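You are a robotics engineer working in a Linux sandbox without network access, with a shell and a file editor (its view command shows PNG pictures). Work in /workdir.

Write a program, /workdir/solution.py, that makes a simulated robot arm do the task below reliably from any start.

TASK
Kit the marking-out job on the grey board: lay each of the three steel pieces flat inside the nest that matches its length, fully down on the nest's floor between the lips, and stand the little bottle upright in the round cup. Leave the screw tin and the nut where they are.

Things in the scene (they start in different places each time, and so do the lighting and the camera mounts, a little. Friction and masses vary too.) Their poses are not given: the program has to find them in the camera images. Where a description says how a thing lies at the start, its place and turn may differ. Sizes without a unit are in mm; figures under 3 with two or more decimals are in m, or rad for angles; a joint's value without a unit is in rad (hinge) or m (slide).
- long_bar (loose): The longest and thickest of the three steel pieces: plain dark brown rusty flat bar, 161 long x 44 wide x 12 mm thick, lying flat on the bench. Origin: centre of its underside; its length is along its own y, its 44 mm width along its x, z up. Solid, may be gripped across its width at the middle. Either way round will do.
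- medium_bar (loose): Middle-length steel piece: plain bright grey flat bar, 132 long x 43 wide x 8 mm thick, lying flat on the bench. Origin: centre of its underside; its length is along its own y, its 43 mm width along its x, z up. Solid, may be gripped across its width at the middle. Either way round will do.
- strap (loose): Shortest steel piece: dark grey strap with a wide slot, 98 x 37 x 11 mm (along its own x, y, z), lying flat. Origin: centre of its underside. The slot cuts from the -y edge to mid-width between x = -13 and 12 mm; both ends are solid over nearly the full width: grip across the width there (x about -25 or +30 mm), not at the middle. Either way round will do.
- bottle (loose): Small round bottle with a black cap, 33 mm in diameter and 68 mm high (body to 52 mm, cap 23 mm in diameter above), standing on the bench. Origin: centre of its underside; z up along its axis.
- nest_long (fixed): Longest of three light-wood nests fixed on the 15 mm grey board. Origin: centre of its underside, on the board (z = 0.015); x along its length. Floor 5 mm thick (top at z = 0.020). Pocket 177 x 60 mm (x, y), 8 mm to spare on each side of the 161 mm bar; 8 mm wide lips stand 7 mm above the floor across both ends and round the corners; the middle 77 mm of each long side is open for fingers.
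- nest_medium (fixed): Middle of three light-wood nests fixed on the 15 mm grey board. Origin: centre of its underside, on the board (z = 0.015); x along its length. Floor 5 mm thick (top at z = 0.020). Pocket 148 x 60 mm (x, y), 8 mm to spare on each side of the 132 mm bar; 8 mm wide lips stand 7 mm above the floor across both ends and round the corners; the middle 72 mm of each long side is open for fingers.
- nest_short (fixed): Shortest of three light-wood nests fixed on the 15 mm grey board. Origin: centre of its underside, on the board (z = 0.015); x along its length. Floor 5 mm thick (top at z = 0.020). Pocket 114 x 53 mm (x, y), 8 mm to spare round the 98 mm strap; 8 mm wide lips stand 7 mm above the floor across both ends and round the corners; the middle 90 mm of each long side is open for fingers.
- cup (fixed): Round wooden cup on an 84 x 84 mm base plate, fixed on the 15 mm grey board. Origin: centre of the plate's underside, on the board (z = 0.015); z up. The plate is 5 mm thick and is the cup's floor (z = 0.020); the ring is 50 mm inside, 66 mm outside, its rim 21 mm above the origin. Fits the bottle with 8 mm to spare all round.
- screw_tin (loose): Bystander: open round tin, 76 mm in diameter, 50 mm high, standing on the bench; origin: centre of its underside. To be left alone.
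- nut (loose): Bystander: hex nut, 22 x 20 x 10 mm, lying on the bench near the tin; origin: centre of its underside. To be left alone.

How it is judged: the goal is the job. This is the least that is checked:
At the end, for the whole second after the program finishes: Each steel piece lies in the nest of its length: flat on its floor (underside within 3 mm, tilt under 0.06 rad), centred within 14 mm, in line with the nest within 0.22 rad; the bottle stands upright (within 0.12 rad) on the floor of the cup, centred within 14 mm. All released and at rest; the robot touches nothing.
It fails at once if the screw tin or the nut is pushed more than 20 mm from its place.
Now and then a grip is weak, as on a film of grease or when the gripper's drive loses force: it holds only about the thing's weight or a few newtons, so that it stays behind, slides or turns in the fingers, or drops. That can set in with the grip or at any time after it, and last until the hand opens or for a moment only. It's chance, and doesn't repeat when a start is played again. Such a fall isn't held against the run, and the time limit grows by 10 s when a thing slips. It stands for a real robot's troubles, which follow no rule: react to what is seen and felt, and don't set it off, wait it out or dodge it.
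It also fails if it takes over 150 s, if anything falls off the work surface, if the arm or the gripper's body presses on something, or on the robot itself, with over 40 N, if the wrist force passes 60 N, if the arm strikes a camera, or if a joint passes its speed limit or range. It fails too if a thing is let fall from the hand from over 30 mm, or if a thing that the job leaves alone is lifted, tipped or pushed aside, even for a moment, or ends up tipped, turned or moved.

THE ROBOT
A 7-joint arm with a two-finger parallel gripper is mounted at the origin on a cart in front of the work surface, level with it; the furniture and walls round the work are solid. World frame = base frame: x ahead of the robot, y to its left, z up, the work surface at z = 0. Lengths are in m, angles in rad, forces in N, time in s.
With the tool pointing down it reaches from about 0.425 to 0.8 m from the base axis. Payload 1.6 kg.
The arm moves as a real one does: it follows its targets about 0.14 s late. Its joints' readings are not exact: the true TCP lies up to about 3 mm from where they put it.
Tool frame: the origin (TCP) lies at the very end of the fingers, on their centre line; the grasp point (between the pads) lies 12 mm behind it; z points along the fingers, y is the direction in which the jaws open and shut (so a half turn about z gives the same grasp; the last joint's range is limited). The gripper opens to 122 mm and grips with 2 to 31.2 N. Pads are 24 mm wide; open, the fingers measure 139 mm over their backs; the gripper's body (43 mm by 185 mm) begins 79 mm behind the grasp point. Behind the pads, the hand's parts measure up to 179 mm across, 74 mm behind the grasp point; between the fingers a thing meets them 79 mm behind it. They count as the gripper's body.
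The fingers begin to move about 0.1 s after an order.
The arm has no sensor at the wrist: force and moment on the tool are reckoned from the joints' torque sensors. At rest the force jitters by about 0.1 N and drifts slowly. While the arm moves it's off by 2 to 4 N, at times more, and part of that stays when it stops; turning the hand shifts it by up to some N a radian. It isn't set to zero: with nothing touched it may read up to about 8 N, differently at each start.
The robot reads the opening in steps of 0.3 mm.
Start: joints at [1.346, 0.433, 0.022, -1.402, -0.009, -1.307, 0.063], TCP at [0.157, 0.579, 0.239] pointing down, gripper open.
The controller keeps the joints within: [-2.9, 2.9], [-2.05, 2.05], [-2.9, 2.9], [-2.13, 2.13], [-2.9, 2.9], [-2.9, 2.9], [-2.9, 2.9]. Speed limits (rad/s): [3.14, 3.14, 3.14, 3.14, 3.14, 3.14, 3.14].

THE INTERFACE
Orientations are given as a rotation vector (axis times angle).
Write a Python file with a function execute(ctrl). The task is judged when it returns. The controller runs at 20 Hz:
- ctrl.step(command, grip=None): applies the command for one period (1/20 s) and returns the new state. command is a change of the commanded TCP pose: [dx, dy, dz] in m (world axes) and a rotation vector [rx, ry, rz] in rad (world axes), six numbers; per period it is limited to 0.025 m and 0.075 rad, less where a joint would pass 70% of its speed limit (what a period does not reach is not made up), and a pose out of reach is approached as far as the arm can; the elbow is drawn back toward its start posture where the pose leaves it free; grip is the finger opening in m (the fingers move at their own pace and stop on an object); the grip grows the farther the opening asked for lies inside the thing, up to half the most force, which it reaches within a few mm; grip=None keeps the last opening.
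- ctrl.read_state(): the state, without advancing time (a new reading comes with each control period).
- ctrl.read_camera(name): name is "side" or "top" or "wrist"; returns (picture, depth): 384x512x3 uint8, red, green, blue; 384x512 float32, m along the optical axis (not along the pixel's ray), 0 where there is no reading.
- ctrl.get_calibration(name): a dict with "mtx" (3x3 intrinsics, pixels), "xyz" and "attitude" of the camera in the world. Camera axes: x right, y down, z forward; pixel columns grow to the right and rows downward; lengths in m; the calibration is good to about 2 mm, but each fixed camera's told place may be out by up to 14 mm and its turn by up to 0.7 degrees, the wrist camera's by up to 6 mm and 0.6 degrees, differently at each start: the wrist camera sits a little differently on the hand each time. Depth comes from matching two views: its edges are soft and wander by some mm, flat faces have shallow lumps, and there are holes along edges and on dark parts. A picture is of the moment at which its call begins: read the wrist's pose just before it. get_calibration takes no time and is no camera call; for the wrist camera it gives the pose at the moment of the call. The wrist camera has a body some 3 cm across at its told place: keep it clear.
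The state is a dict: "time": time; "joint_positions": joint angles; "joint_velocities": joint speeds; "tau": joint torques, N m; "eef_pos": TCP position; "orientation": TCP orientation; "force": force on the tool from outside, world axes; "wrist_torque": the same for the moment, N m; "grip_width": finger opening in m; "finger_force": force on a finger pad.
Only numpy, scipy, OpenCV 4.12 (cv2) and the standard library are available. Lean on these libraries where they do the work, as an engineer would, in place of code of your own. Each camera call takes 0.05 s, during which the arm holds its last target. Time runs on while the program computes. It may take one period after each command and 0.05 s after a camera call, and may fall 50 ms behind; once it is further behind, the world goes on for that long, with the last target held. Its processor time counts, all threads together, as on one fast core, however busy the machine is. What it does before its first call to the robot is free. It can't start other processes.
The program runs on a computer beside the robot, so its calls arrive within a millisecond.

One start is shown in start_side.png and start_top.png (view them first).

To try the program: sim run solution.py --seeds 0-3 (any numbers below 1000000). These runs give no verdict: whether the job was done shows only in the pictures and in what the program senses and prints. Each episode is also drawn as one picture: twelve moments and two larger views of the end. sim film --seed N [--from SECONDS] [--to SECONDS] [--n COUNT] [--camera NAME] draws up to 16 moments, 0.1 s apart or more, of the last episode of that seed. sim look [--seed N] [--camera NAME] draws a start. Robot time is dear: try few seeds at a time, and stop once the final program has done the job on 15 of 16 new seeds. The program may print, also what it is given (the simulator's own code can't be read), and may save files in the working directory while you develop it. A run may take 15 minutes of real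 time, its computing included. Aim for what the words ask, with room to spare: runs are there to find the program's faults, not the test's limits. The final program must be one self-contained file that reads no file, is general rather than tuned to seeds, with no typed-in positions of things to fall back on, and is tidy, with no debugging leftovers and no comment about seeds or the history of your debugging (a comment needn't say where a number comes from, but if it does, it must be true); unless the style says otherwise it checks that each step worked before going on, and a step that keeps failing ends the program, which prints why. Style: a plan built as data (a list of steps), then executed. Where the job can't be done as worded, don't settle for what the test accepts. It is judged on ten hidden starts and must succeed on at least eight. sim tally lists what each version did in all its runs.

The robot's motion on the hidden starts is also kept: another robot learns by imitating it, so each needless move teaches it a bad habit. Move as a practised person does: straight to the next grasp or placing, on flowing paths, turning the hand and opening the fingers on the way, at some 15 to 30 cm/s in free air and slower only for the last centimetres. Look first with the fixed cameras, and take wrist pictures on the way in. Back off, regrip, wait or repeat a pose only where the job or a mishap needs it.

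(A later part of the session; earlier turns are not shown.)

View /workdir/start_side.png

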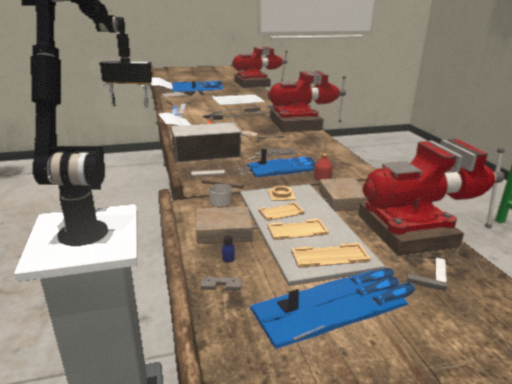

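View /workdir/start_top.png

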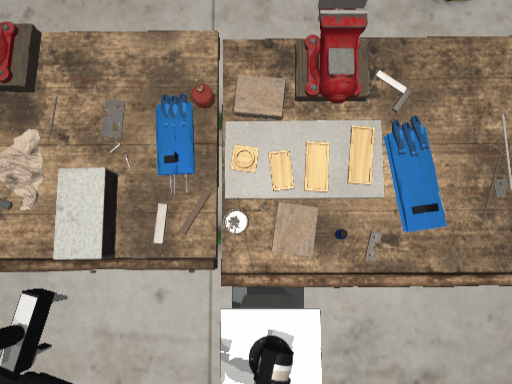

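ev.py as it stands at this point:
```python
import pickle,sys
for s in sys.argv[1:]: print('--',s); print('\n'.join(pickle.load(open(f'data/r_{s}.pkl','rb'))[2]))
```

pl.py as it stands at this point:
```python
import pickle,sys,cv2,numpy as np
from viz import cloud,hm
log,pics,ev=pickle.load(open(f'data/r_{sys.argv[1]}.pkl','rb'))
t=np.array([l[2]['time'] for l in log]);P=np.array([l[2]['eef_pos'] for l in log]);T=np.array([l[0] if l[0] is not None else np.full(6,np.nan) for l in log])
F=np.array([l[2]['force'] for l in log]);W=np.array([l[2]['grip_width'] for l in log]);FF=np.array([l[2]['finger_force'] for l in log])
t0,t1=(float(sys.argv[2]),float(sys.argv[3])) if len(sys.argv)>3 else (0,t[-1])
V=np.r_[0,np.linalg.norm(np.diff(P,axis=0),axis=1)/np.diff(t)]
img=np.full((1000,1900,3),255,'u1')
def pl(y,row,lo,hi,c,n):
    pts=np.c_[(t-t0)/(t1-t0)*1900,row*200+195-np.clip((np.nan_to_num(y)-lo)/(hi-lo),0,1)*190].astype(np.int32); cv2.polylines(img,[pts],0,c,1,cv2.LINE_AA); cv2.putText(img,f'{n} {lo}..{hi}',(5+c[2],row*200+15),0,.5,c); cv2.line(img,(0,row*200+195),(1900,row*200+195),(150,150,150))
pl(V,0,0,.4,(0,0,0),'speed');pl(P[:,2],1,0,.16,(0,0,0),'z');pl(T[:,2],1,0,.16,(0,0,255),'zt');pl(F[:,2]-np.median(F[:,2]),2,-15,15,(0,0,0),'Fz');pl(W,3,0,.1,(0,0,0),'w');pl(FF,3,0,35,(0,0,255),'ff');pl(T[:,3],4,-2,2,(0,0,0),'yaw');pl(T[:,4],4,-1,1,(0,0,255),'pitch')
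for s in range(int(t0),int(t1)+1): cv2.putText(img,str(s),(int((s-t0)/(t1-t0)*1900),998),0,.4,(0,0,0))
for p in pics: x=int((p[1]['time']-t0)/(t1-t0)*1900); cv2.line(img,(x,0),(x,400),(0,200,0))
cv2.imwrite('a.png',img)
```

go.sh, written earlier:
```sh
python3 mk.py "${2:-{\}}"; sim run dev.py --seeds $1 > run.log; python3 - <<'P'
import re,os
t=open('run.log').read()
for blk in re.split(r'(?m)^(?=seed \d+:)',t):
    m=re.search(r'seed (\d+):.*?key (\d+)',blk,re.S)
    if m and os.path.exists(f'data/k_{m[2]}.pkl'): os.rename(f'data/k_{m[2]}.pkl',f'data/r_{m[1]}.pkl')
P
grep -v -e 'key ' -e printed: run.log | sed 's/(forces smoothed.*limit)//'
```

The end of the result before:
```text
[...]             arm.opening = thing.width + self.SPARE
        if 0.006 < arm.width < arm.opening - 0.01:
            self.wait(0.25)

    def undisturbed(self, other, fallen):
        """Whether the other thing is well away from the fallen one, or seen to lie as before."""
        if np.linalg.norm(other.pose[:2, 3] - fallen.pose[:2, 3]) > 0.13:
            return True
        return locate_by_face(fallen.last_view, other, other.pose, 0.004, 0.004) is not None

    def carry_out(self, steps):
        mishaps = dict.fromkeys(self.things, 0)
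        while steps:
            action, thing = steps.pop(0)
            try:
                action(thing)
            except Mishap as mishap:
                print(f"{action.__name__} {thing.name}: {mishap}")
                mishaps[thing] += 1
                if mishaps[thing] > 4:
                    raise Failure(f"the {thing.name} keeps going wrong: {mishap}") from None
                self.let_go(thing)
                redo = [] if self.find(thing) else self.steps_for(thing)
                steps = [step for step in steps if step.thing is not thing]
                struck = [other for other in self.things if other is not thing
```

```bash
cd /workdir && sed -n 1400,1420p solution.py; python3 -m pyflakes solution.py 2>&1 | head; cat go.sh; bash go.sh 107,111 "{'bottle':(0.9,.0007,3)}" 2>&1 | tail -40
```

```text
                struck = [other for other in self.things if other is not thing
                          and all(step.thing is not other for step in steps) and not self.undisturbed(other, thing)]
                steps = redo + [Step(self.recheck, other) for other in struck] + steps


def execute(ctrl):
    try:
        job = Job(ctrl)
        job.carry_out(job.plan())
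    except Failure as failure:
        print(f"Stopped: {failure}")
    else:
        print("Done: all three pieces lie in their nests and the bottle stands in the cup.")
python3 mk.py "${2:-{\}}"; sim run dev.py --seeds $1 > run.log; python3 - <<'P'
import re,os
t=open('run.log').read()
for blk in re.split(r'(?m)^(?=seed \d+:)',t):
    m=re.search(r'seed (\d+):.*?key (\d+)',blk,re.S)
    if m and os.path.exists(f'data/k_{m[2]}.pkl'): os.rename(f'data/k_{m[2]}.pkl',f'data/r_{m[1]}.pkl')
P
grep -v -e 'key ' -e printed: run.log | sed 's/(forces smoothed.*limit)//'
seed 107: ran (47.0 s, 1.55 s of it while the program computed)
  peaks : {'wrist_N': 52.42, 'joint_speed': 0.41}
    strap in nest: 0.1 -2.2 -0.0 y-0.009 t0.008
    long bar in nest: 1.2 -0.2 0.1 y0.012 t0.015
    place medium bar: it slipped from the fingers
    medium bar in nest: 0.1 -0.0 0.0 y0.015 t0.011
    place bottle: it slipped from the fingers
    pick bottle: the hand met something on the way down
    pick bottle: the hand met something on the way down
    pick bottle: the hand met something on the way down
    pick bottle: the hand met something on the way down
    Stopped: the bottle keeps going wrong: the hand met something on the way down
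seed 111: ran (36.63 s, 0.72 s of it while the program computed)
  peaks : {'wrist_N': 6.38, 'joint_speed': 0.68}
    medium bar in nest: 0.9 -0.8 0.0 y0.018 t0.007
    long bar in nest: 0.5 -2.3 0.0 y0.011 t0.008
    place bottle: it slipped from the fingers
    bottle in nest: -0.6 1.7 -0.6 y0.699 t0.000
    strap in nest: 0.0 0.6 -0.0 y0.022 t0.006
    Done: all three pieces lie in their nests and the bottle stands in the cup.
seed 107 drawn, picture: /workdir/pics/film_75_107.png
seed 111 drawn, picture: /workdir/pics/film_75_111.png
2 run
```

```bash
cd /workdir && python3 ev.py 107 | tail -40; python3 pl.py 107; sim film --seed 107 --from 30 --to 46 --n 16
```

View /workdir/pics/film_75_107.png

```text
22.86 #24   locate_on_bench bottle 505.8 265.2 0.9 y0.000 t0.000
23.41 #24   rest 0.8
23.71 #24   width 0.0325 held 0.2 0.0 -24.6 y-0.351 t0.000
23.71 #24 place bottle 693.3 -43.7 20.0 y0.165 t0.000
24.66 INJECT
25.11 #24 MISHAP it slipped from the fingers
25.11 #24 find bottle 595.1 120.7 87.5 y-0.082 t0.005
26.61 #25   search_bottle bottle None
27.36 #27   search_bottle bottle None
28.96 #28   search_bottle bottle 737.5 227.1 17.2 y1.479 t1.585
29.16 #29   search_bottle bottle 736.5 227.4 17.4 y1.538 t1.594
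29.16 #29   locate_nest cup None
29.16 #29 view_nest bottle 736.5 227.4 17.4 y1.538 t1.594
31.21 #30   locate_nest cup 695.7 -43.4 21.2 y0.165 t0.000
31.21 #30 pick bottle 736.5 227.4 17.4 y1.538 t1.594
34.91 #32   rest 37.1
34.91 #32 MISHAP the hand met something on the way down
34.91 #32   width 0.0380 held 0.2 0.0 -24.6 y-0.351 t0.000
34.91 #32 find bottle 736.5 227.4 17.4 y1.538 t1.594
36.61 #33   search_bottle bottle 735.7 224.5 17.8 y1.478 t1.592
36.81 #34   search_bottle bottle 735.8 225.6 18.0 y1.569 t1.595
36.81 #34   locate_nest cup None
36.81 #34 pick bottle 735.8 225.6 18.0 y1.569 t1.595
38.46 #36   rest 37.0
38.46 #36 MISHAP the hand met something on the way down
38.46 #36   width 0.0380 held 0.2 0.0 -24.6 y-0.351 t0.000
38.46 #36 find bottle 735.8 225.6 18.0 y1.569 t1.595
40.16 #37   search_bottle bottle 735.8 226.2 17.7 y1.524 t1.585
40.16 #37   locate_nest cup None
40.16 #37 pick bottle 735.8 226.2 17.7 y1.524 t1.585
41.82 #39   rest 35.5
41.82 #39 MISHAP the hand met something on the way down
41.82 #39   width 0.0380 held 0.2 0.0 -24.6 y-0.351 t0.000
41.82 #39 find bottle 735.8 226.2 17.7 y1.524 t1.585
43.52 #40   search_bottle bottle 735.6 224.8 17.6 y1.444 t1.586
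43.52 #40   locate_nest cup None
43.52 #40 pick bottle 735.6 224.8 17.6 y1.444 t1.586
45.17 #42   rest 36.8
45.17 #42 MISHAP the hand met something on the way down
45.17 #42   width 0.0380 held 0.2 0.0 -24.6 y-0.351 t0.000
picture: /workdir/pics/part_3_107.png
```

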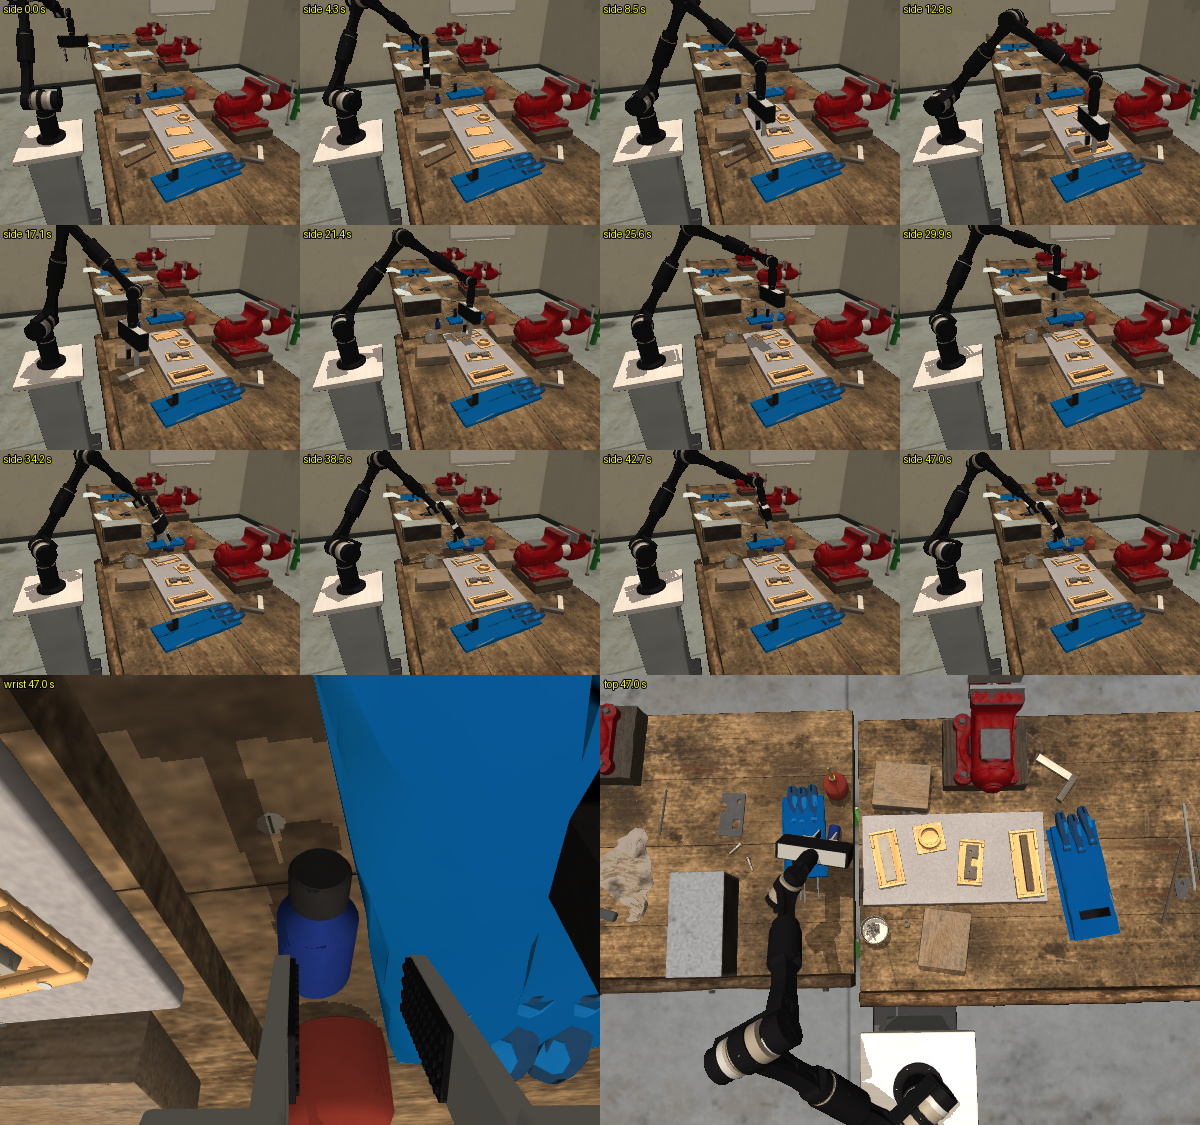

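View /workdir/a.png

View /workdir/pics/part_3_107.png

```bash
cd /workdir && cat mk.py pl.py; sim tally | tail -15
```

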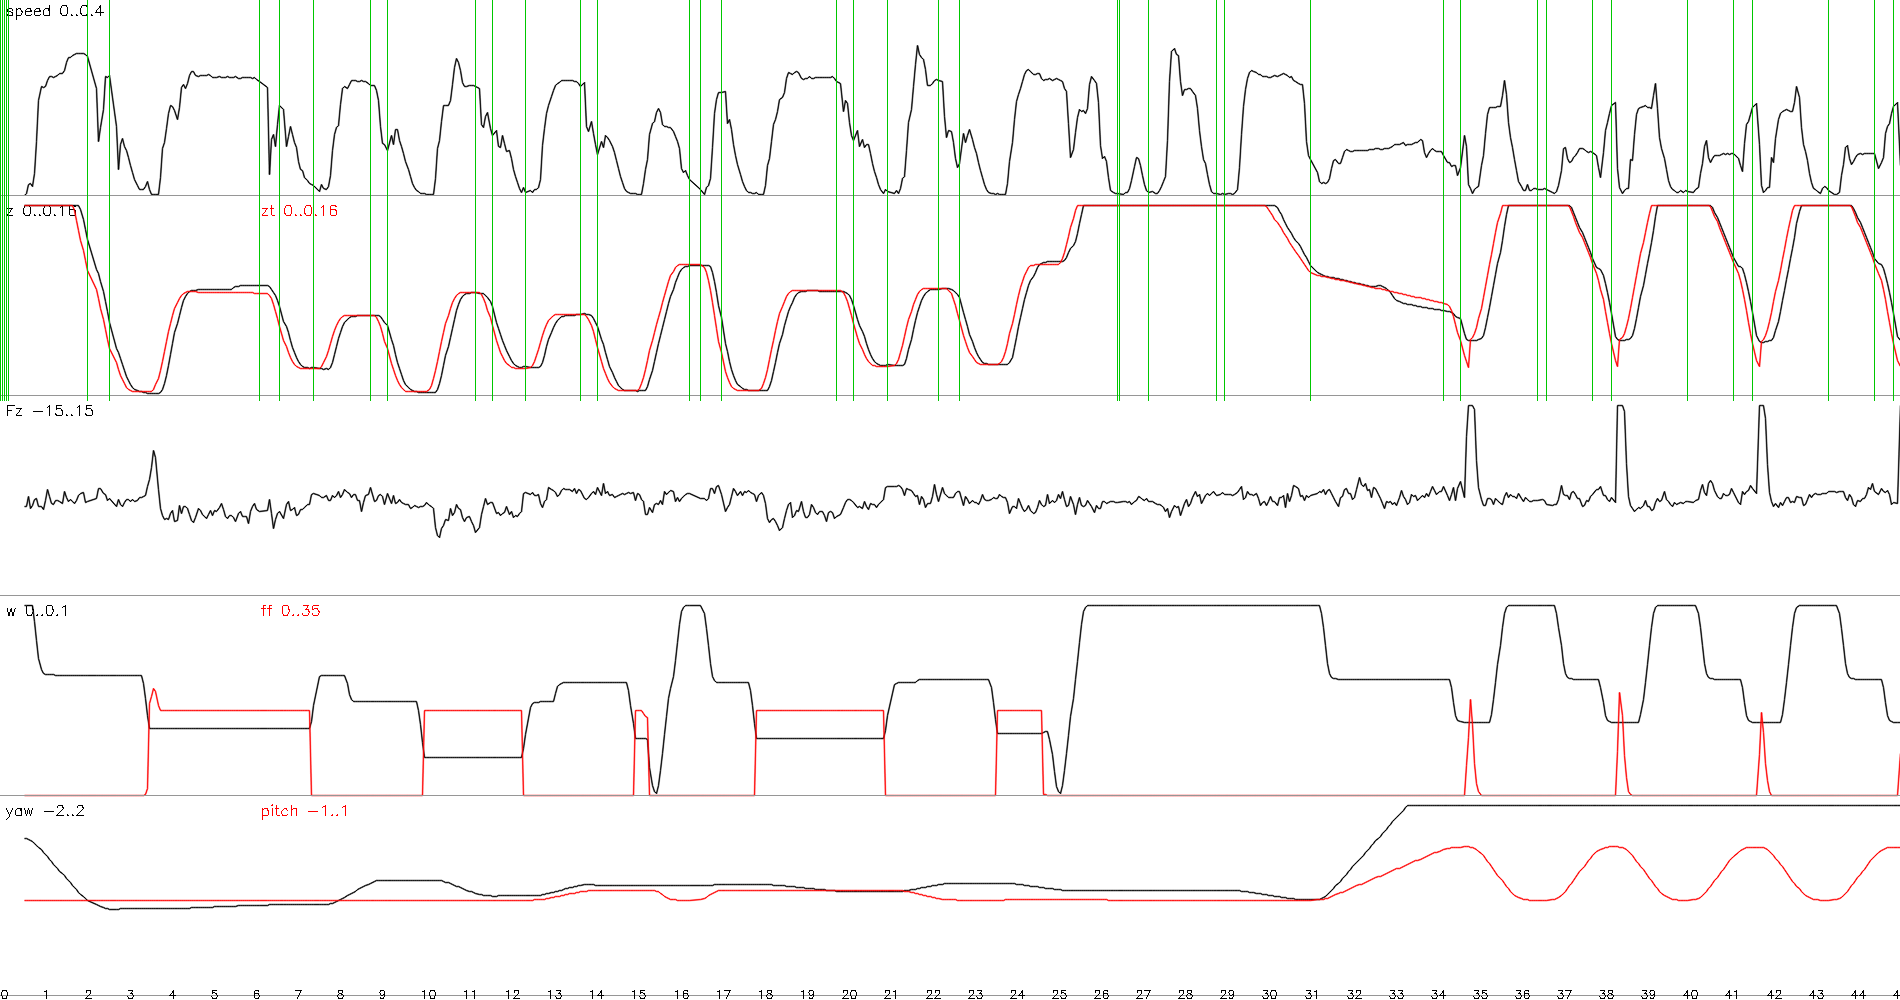

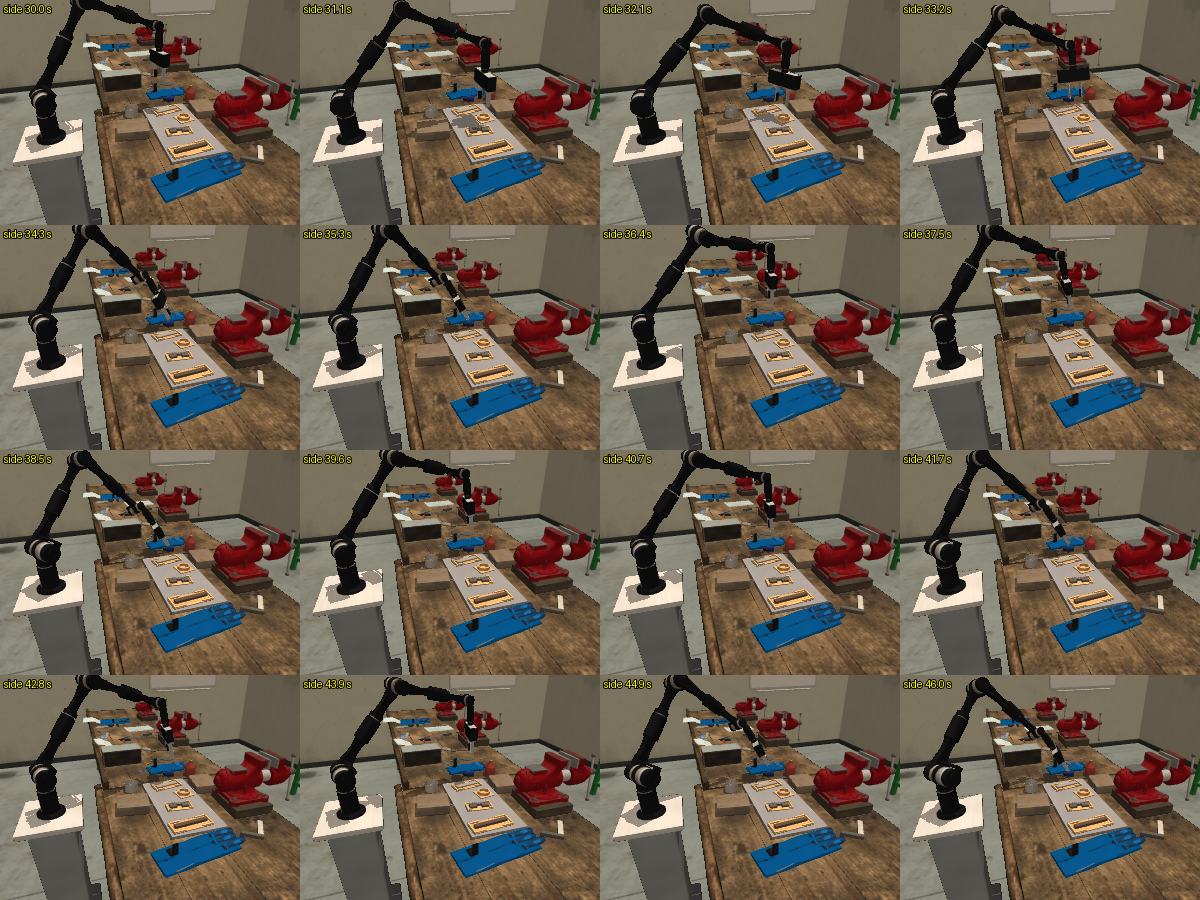

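```text
import sys
# dev.py = solution.py + logging harness
s=open('solution.py').read()
s+='''

import pickle as _pk, time as _tm
FAULT=%s
_execute=execute
_EV=[]
class _Ctrl:
    def __init__(s,c): s.c=c; s.log=[]; s.pics=[]; s.force_open=0; s.job=None; s.fired=set(); s.t0=None
    def step(s,cmd,g=None):
        j=s.job; t=s.c.read_state()['time']
        if j and j.load and j.load.name in FAULT and j.load.name not in s.fired:
            s.t0=s.t0 or t
            when,ins,n=FAULT[j.load.name]
            if t-s.t0>when: s.fired.add(j.load.name); s.force_open=n; s.g=j.grip_width+ins; _EV.append('%%.2f INJECT'%%t)
        elif not (j and j.load): s.t0=None
        if s.force_open: s.force_open-=1; g=s.g
        r=s.c.step(cmd,g); s.log.append((j.arm.target.copy() if j else None,g,r)); return r
    def read_state(s): return s.c.read_state()
    def get_calibration(s,n): return s.c.get_calibration(n)
    def read_camera(s,n):
        st=s.c.read_state(); c=s.c.get_calibration(n); r=s.c.read_camera(n); s.pics.append((n,st,c)+tuple(r)); return r
_C=None
def _f(p): return None if p is None else np.round(np.r_[p[:3,3]*1000,yaw_of(p),tilt_of(p)],3).round(3).tolist() and '%%.1f %%.1f %%.1f y%%.3f t%%.3f'%%(*(p[:3,3]*1000),yaw_of(p),tilt_of(p))
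def _ev(m): _EV.append('%%.2f #%%d %%s'%%(_C.read_state()['time'],len(_C.pics)-1,m))
def _wrap(n):
    f=globals()[n]
    def g(*a,**k):
        r=f(*a,**k); _ev('  %%s %%s %%s'%%(n,getattr(a[1],'name',''),_f(r) if r is None or np.ndim(r)==2 else np.round(r,4))); return r
    globals()[n]=g
for _n in 'locate_nest locate_on_bench locate_in_hand search_piece search_bottle way_out wrist_mount_error'.split(): _wrap(_n)
def _wm(n):
    f=getattr(Job,n)
    def g(self,t,*a):
        _C.job=self
        if n=='stop_at_contact':
            r=f(self,t); _ev('CONTACT %%.4f'%%r); return r
        _ev('%%s %%s %%s'%%(n,t.name,_f(t.nest.pose if n=='place' else t.pose)))
        try: return f(self,t,*a)
        except Mishap as e: _ev('MISHAP %%s'%%e); raise
        finally:
            if n=='check': print(t.name,'in nest:',_f(np.linalg.inv(t.nest.pose)@t.pose))
            if n=='pick': _ev('  width %%.4f held %%s'%%(self.arm.width,_f(self.held)))
    g.__name__=n; setattr(Job,n,g)
_ap=Job.approach
def _ap2(self,*a):
    v=_ap(self,*a); _ev('  rest %%.1f'%%(v*1e3)); return v
Job.approach=_ap2
for _n in 'pick place check find push_clear tip_over recheck view_nest'.split(): _wm(_n)
def execute(ctrl):
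    global _C
    _C=_Ctrl(ctrl)
    key='%%d'%%(ctrl.get_calibration('top')['xyz'][0]*1e8); print('key',key)
    try: _execute(_C)
    finally: _pk.dump((_C.log,[(n,st,c,cv2.imencode('.png',im)[1].ravel(),cv2.imencode('.png',np.clip(d*2e4,0,65535).astype('u2'))[1].ravel()) for n,st,c,im,d in _C.pics[:95]],_EV),open('/workdir/data/k_%%s.pkl'%%key,'wb'))
'''%(sys.argv[1] if len(sys.argv)>1 else '{}')
open('dev.py','w').write(s)
import pickle,sys,cv2,numpy as np
from viz import cloud,hm
log,pics,ev=pickle.load(open(f'data/r_{sys.argv[1]}.pkl','rb'))
t=np.array([l[2]['time'] for l in log]);P=np.array([l[2]['eef_pos'] for l in log]);T=np.array([l[0] if l[0] is not None else np.full(6,np.nan) for l in log])
F=np.array([l[2]['force'] for l in log]);W=np.array([l[2]['grip_width'] for l in log]);FF=np.array([l[2]['finger_force'] for l in log])
t0,t1=(float(sys.argv[2]),float(sys.argv[3])) if len(sys.argv)>3 else (0,t[-1])
V=np.r_[0,np.linalg.norm(np.diff(P,axis=0),axis=1)/np.diff(t)]
img=np.full((1000,1900,3),255,'u1')
def pl(y,row,lo,hi,c,n):
    pts=np.c_[(t-t0)/(t1-t0)*1900,row*200+195-np.clip((np.nan_to_num(y)-lo)/(hi-lo),0,1)*190].astype(np.int32); cv2.polylines(img,[pts],0,c,1,cv2.LINE_AA); cv2.putText(img,f'{n} {lo}..{hi}',(5+c[2],row*200+15),0,.5,c); cv2.line(img,(0,row*200+195),(1900,row*200+195),(150,150,150))
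pl(V,0,0,.4,(0,0,0),'speed');pl(P[:,2],1,0,.16,(0,0,0),'z');pl(T[:,2],1,0,.16,(0,0,255),'zt');pl(F[:,2]-np.median(F[:,2]),2,-15,15,(0,0,0),'Fz');pl(W,3,0,.1,(0,0,0),'w');pl(FF,3,0,35,(0,0,255),'ff');pl(T[:,3],4,-2,2,(0,0,0),'yaw');pl(T[:,4],4,-1,1,(0,0,255),'pitch')
for s in range(int(t0),int(t1)+1): cv2.putText(img,str(s),(int((s-t0)/(t1-t0)*1900),998),0,.4,(0,0,0))
for p in pics: x=int((p[1]['time']-t0)/(t1-t0)*1900); cv2.line(img,(x,0),(x,400),(0,200,0))
cv2.imwrite('a.png',img)
versions 1-2: 7 runs
version 3, cap.py: 24 runs, on seeds 0-23; peak wrist force 2 N, highest fall 0 mm, largest shift of a thing to be left alone 0 mm
version 4, touch.py: 7 runs, on seeds 0-6; peak wrist force 18 N, highest fall 0 mm, largest shift of a thing to be left alone 0 mm
version 5, dev.py: 2 runs, on seeds 0-1; peak wrist force 2 N, highest fall 0 mm, largest shift of a thing to be left alone 0 mm
version 6, dev.py: 2 runs, on seeds 0-1; peak wrist force 8 N, highest fall 1 mm, largest shift of a thing to be left alone 0 mm
version 7, dev.py: 4 runs, on seeds 3,9,15-16; peak wrist force 10 N, highest fall 0 mm, largest shift of a thing to be left alone 0 mm
version 8, dev.py: 3 runs, on seeds 0,2,4; peak wrist force 24 N, highest fall 56 mm, largest shift of a thing to be left alone 0 mm
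version 9, dev.py: 4 runs, on seeds 0,2,4-5; peak wrist force 24 N, highest fall 68 mm, largest shift of a thing to be left alone 14 mm
version 10, edge.py: 2 runs, on seeds 3-4; peak wrist force 14 N, highest fall 10 mm, largest shift of a thing to be left alone 0 mm
version 11, dev.py: 12 runs, on seeds 100-111; peak wrist force 8 N, highest fall 9 mm, largest shift of a thing to be left alone 0 mm
version 12, dev.py: 3 runs, on seeds 106-107,111; peak wrist force 8 N, highest fall 0 mm, largest shift of a thing to be left alone 0 mm
version 13, dev.py: 3 runs, on seeds 16,107,111; peak wrist force 29 N, highest fall 46 mm, largest shift of a thing to be left alone 33 mm
version 14, dev.py: 2 runs, on seeds 107,111; peak wrist force 52 N, highest fall 44 mm, largest shift of a thing to be left alone 0 mm
The program as it stands hasn't run.
```

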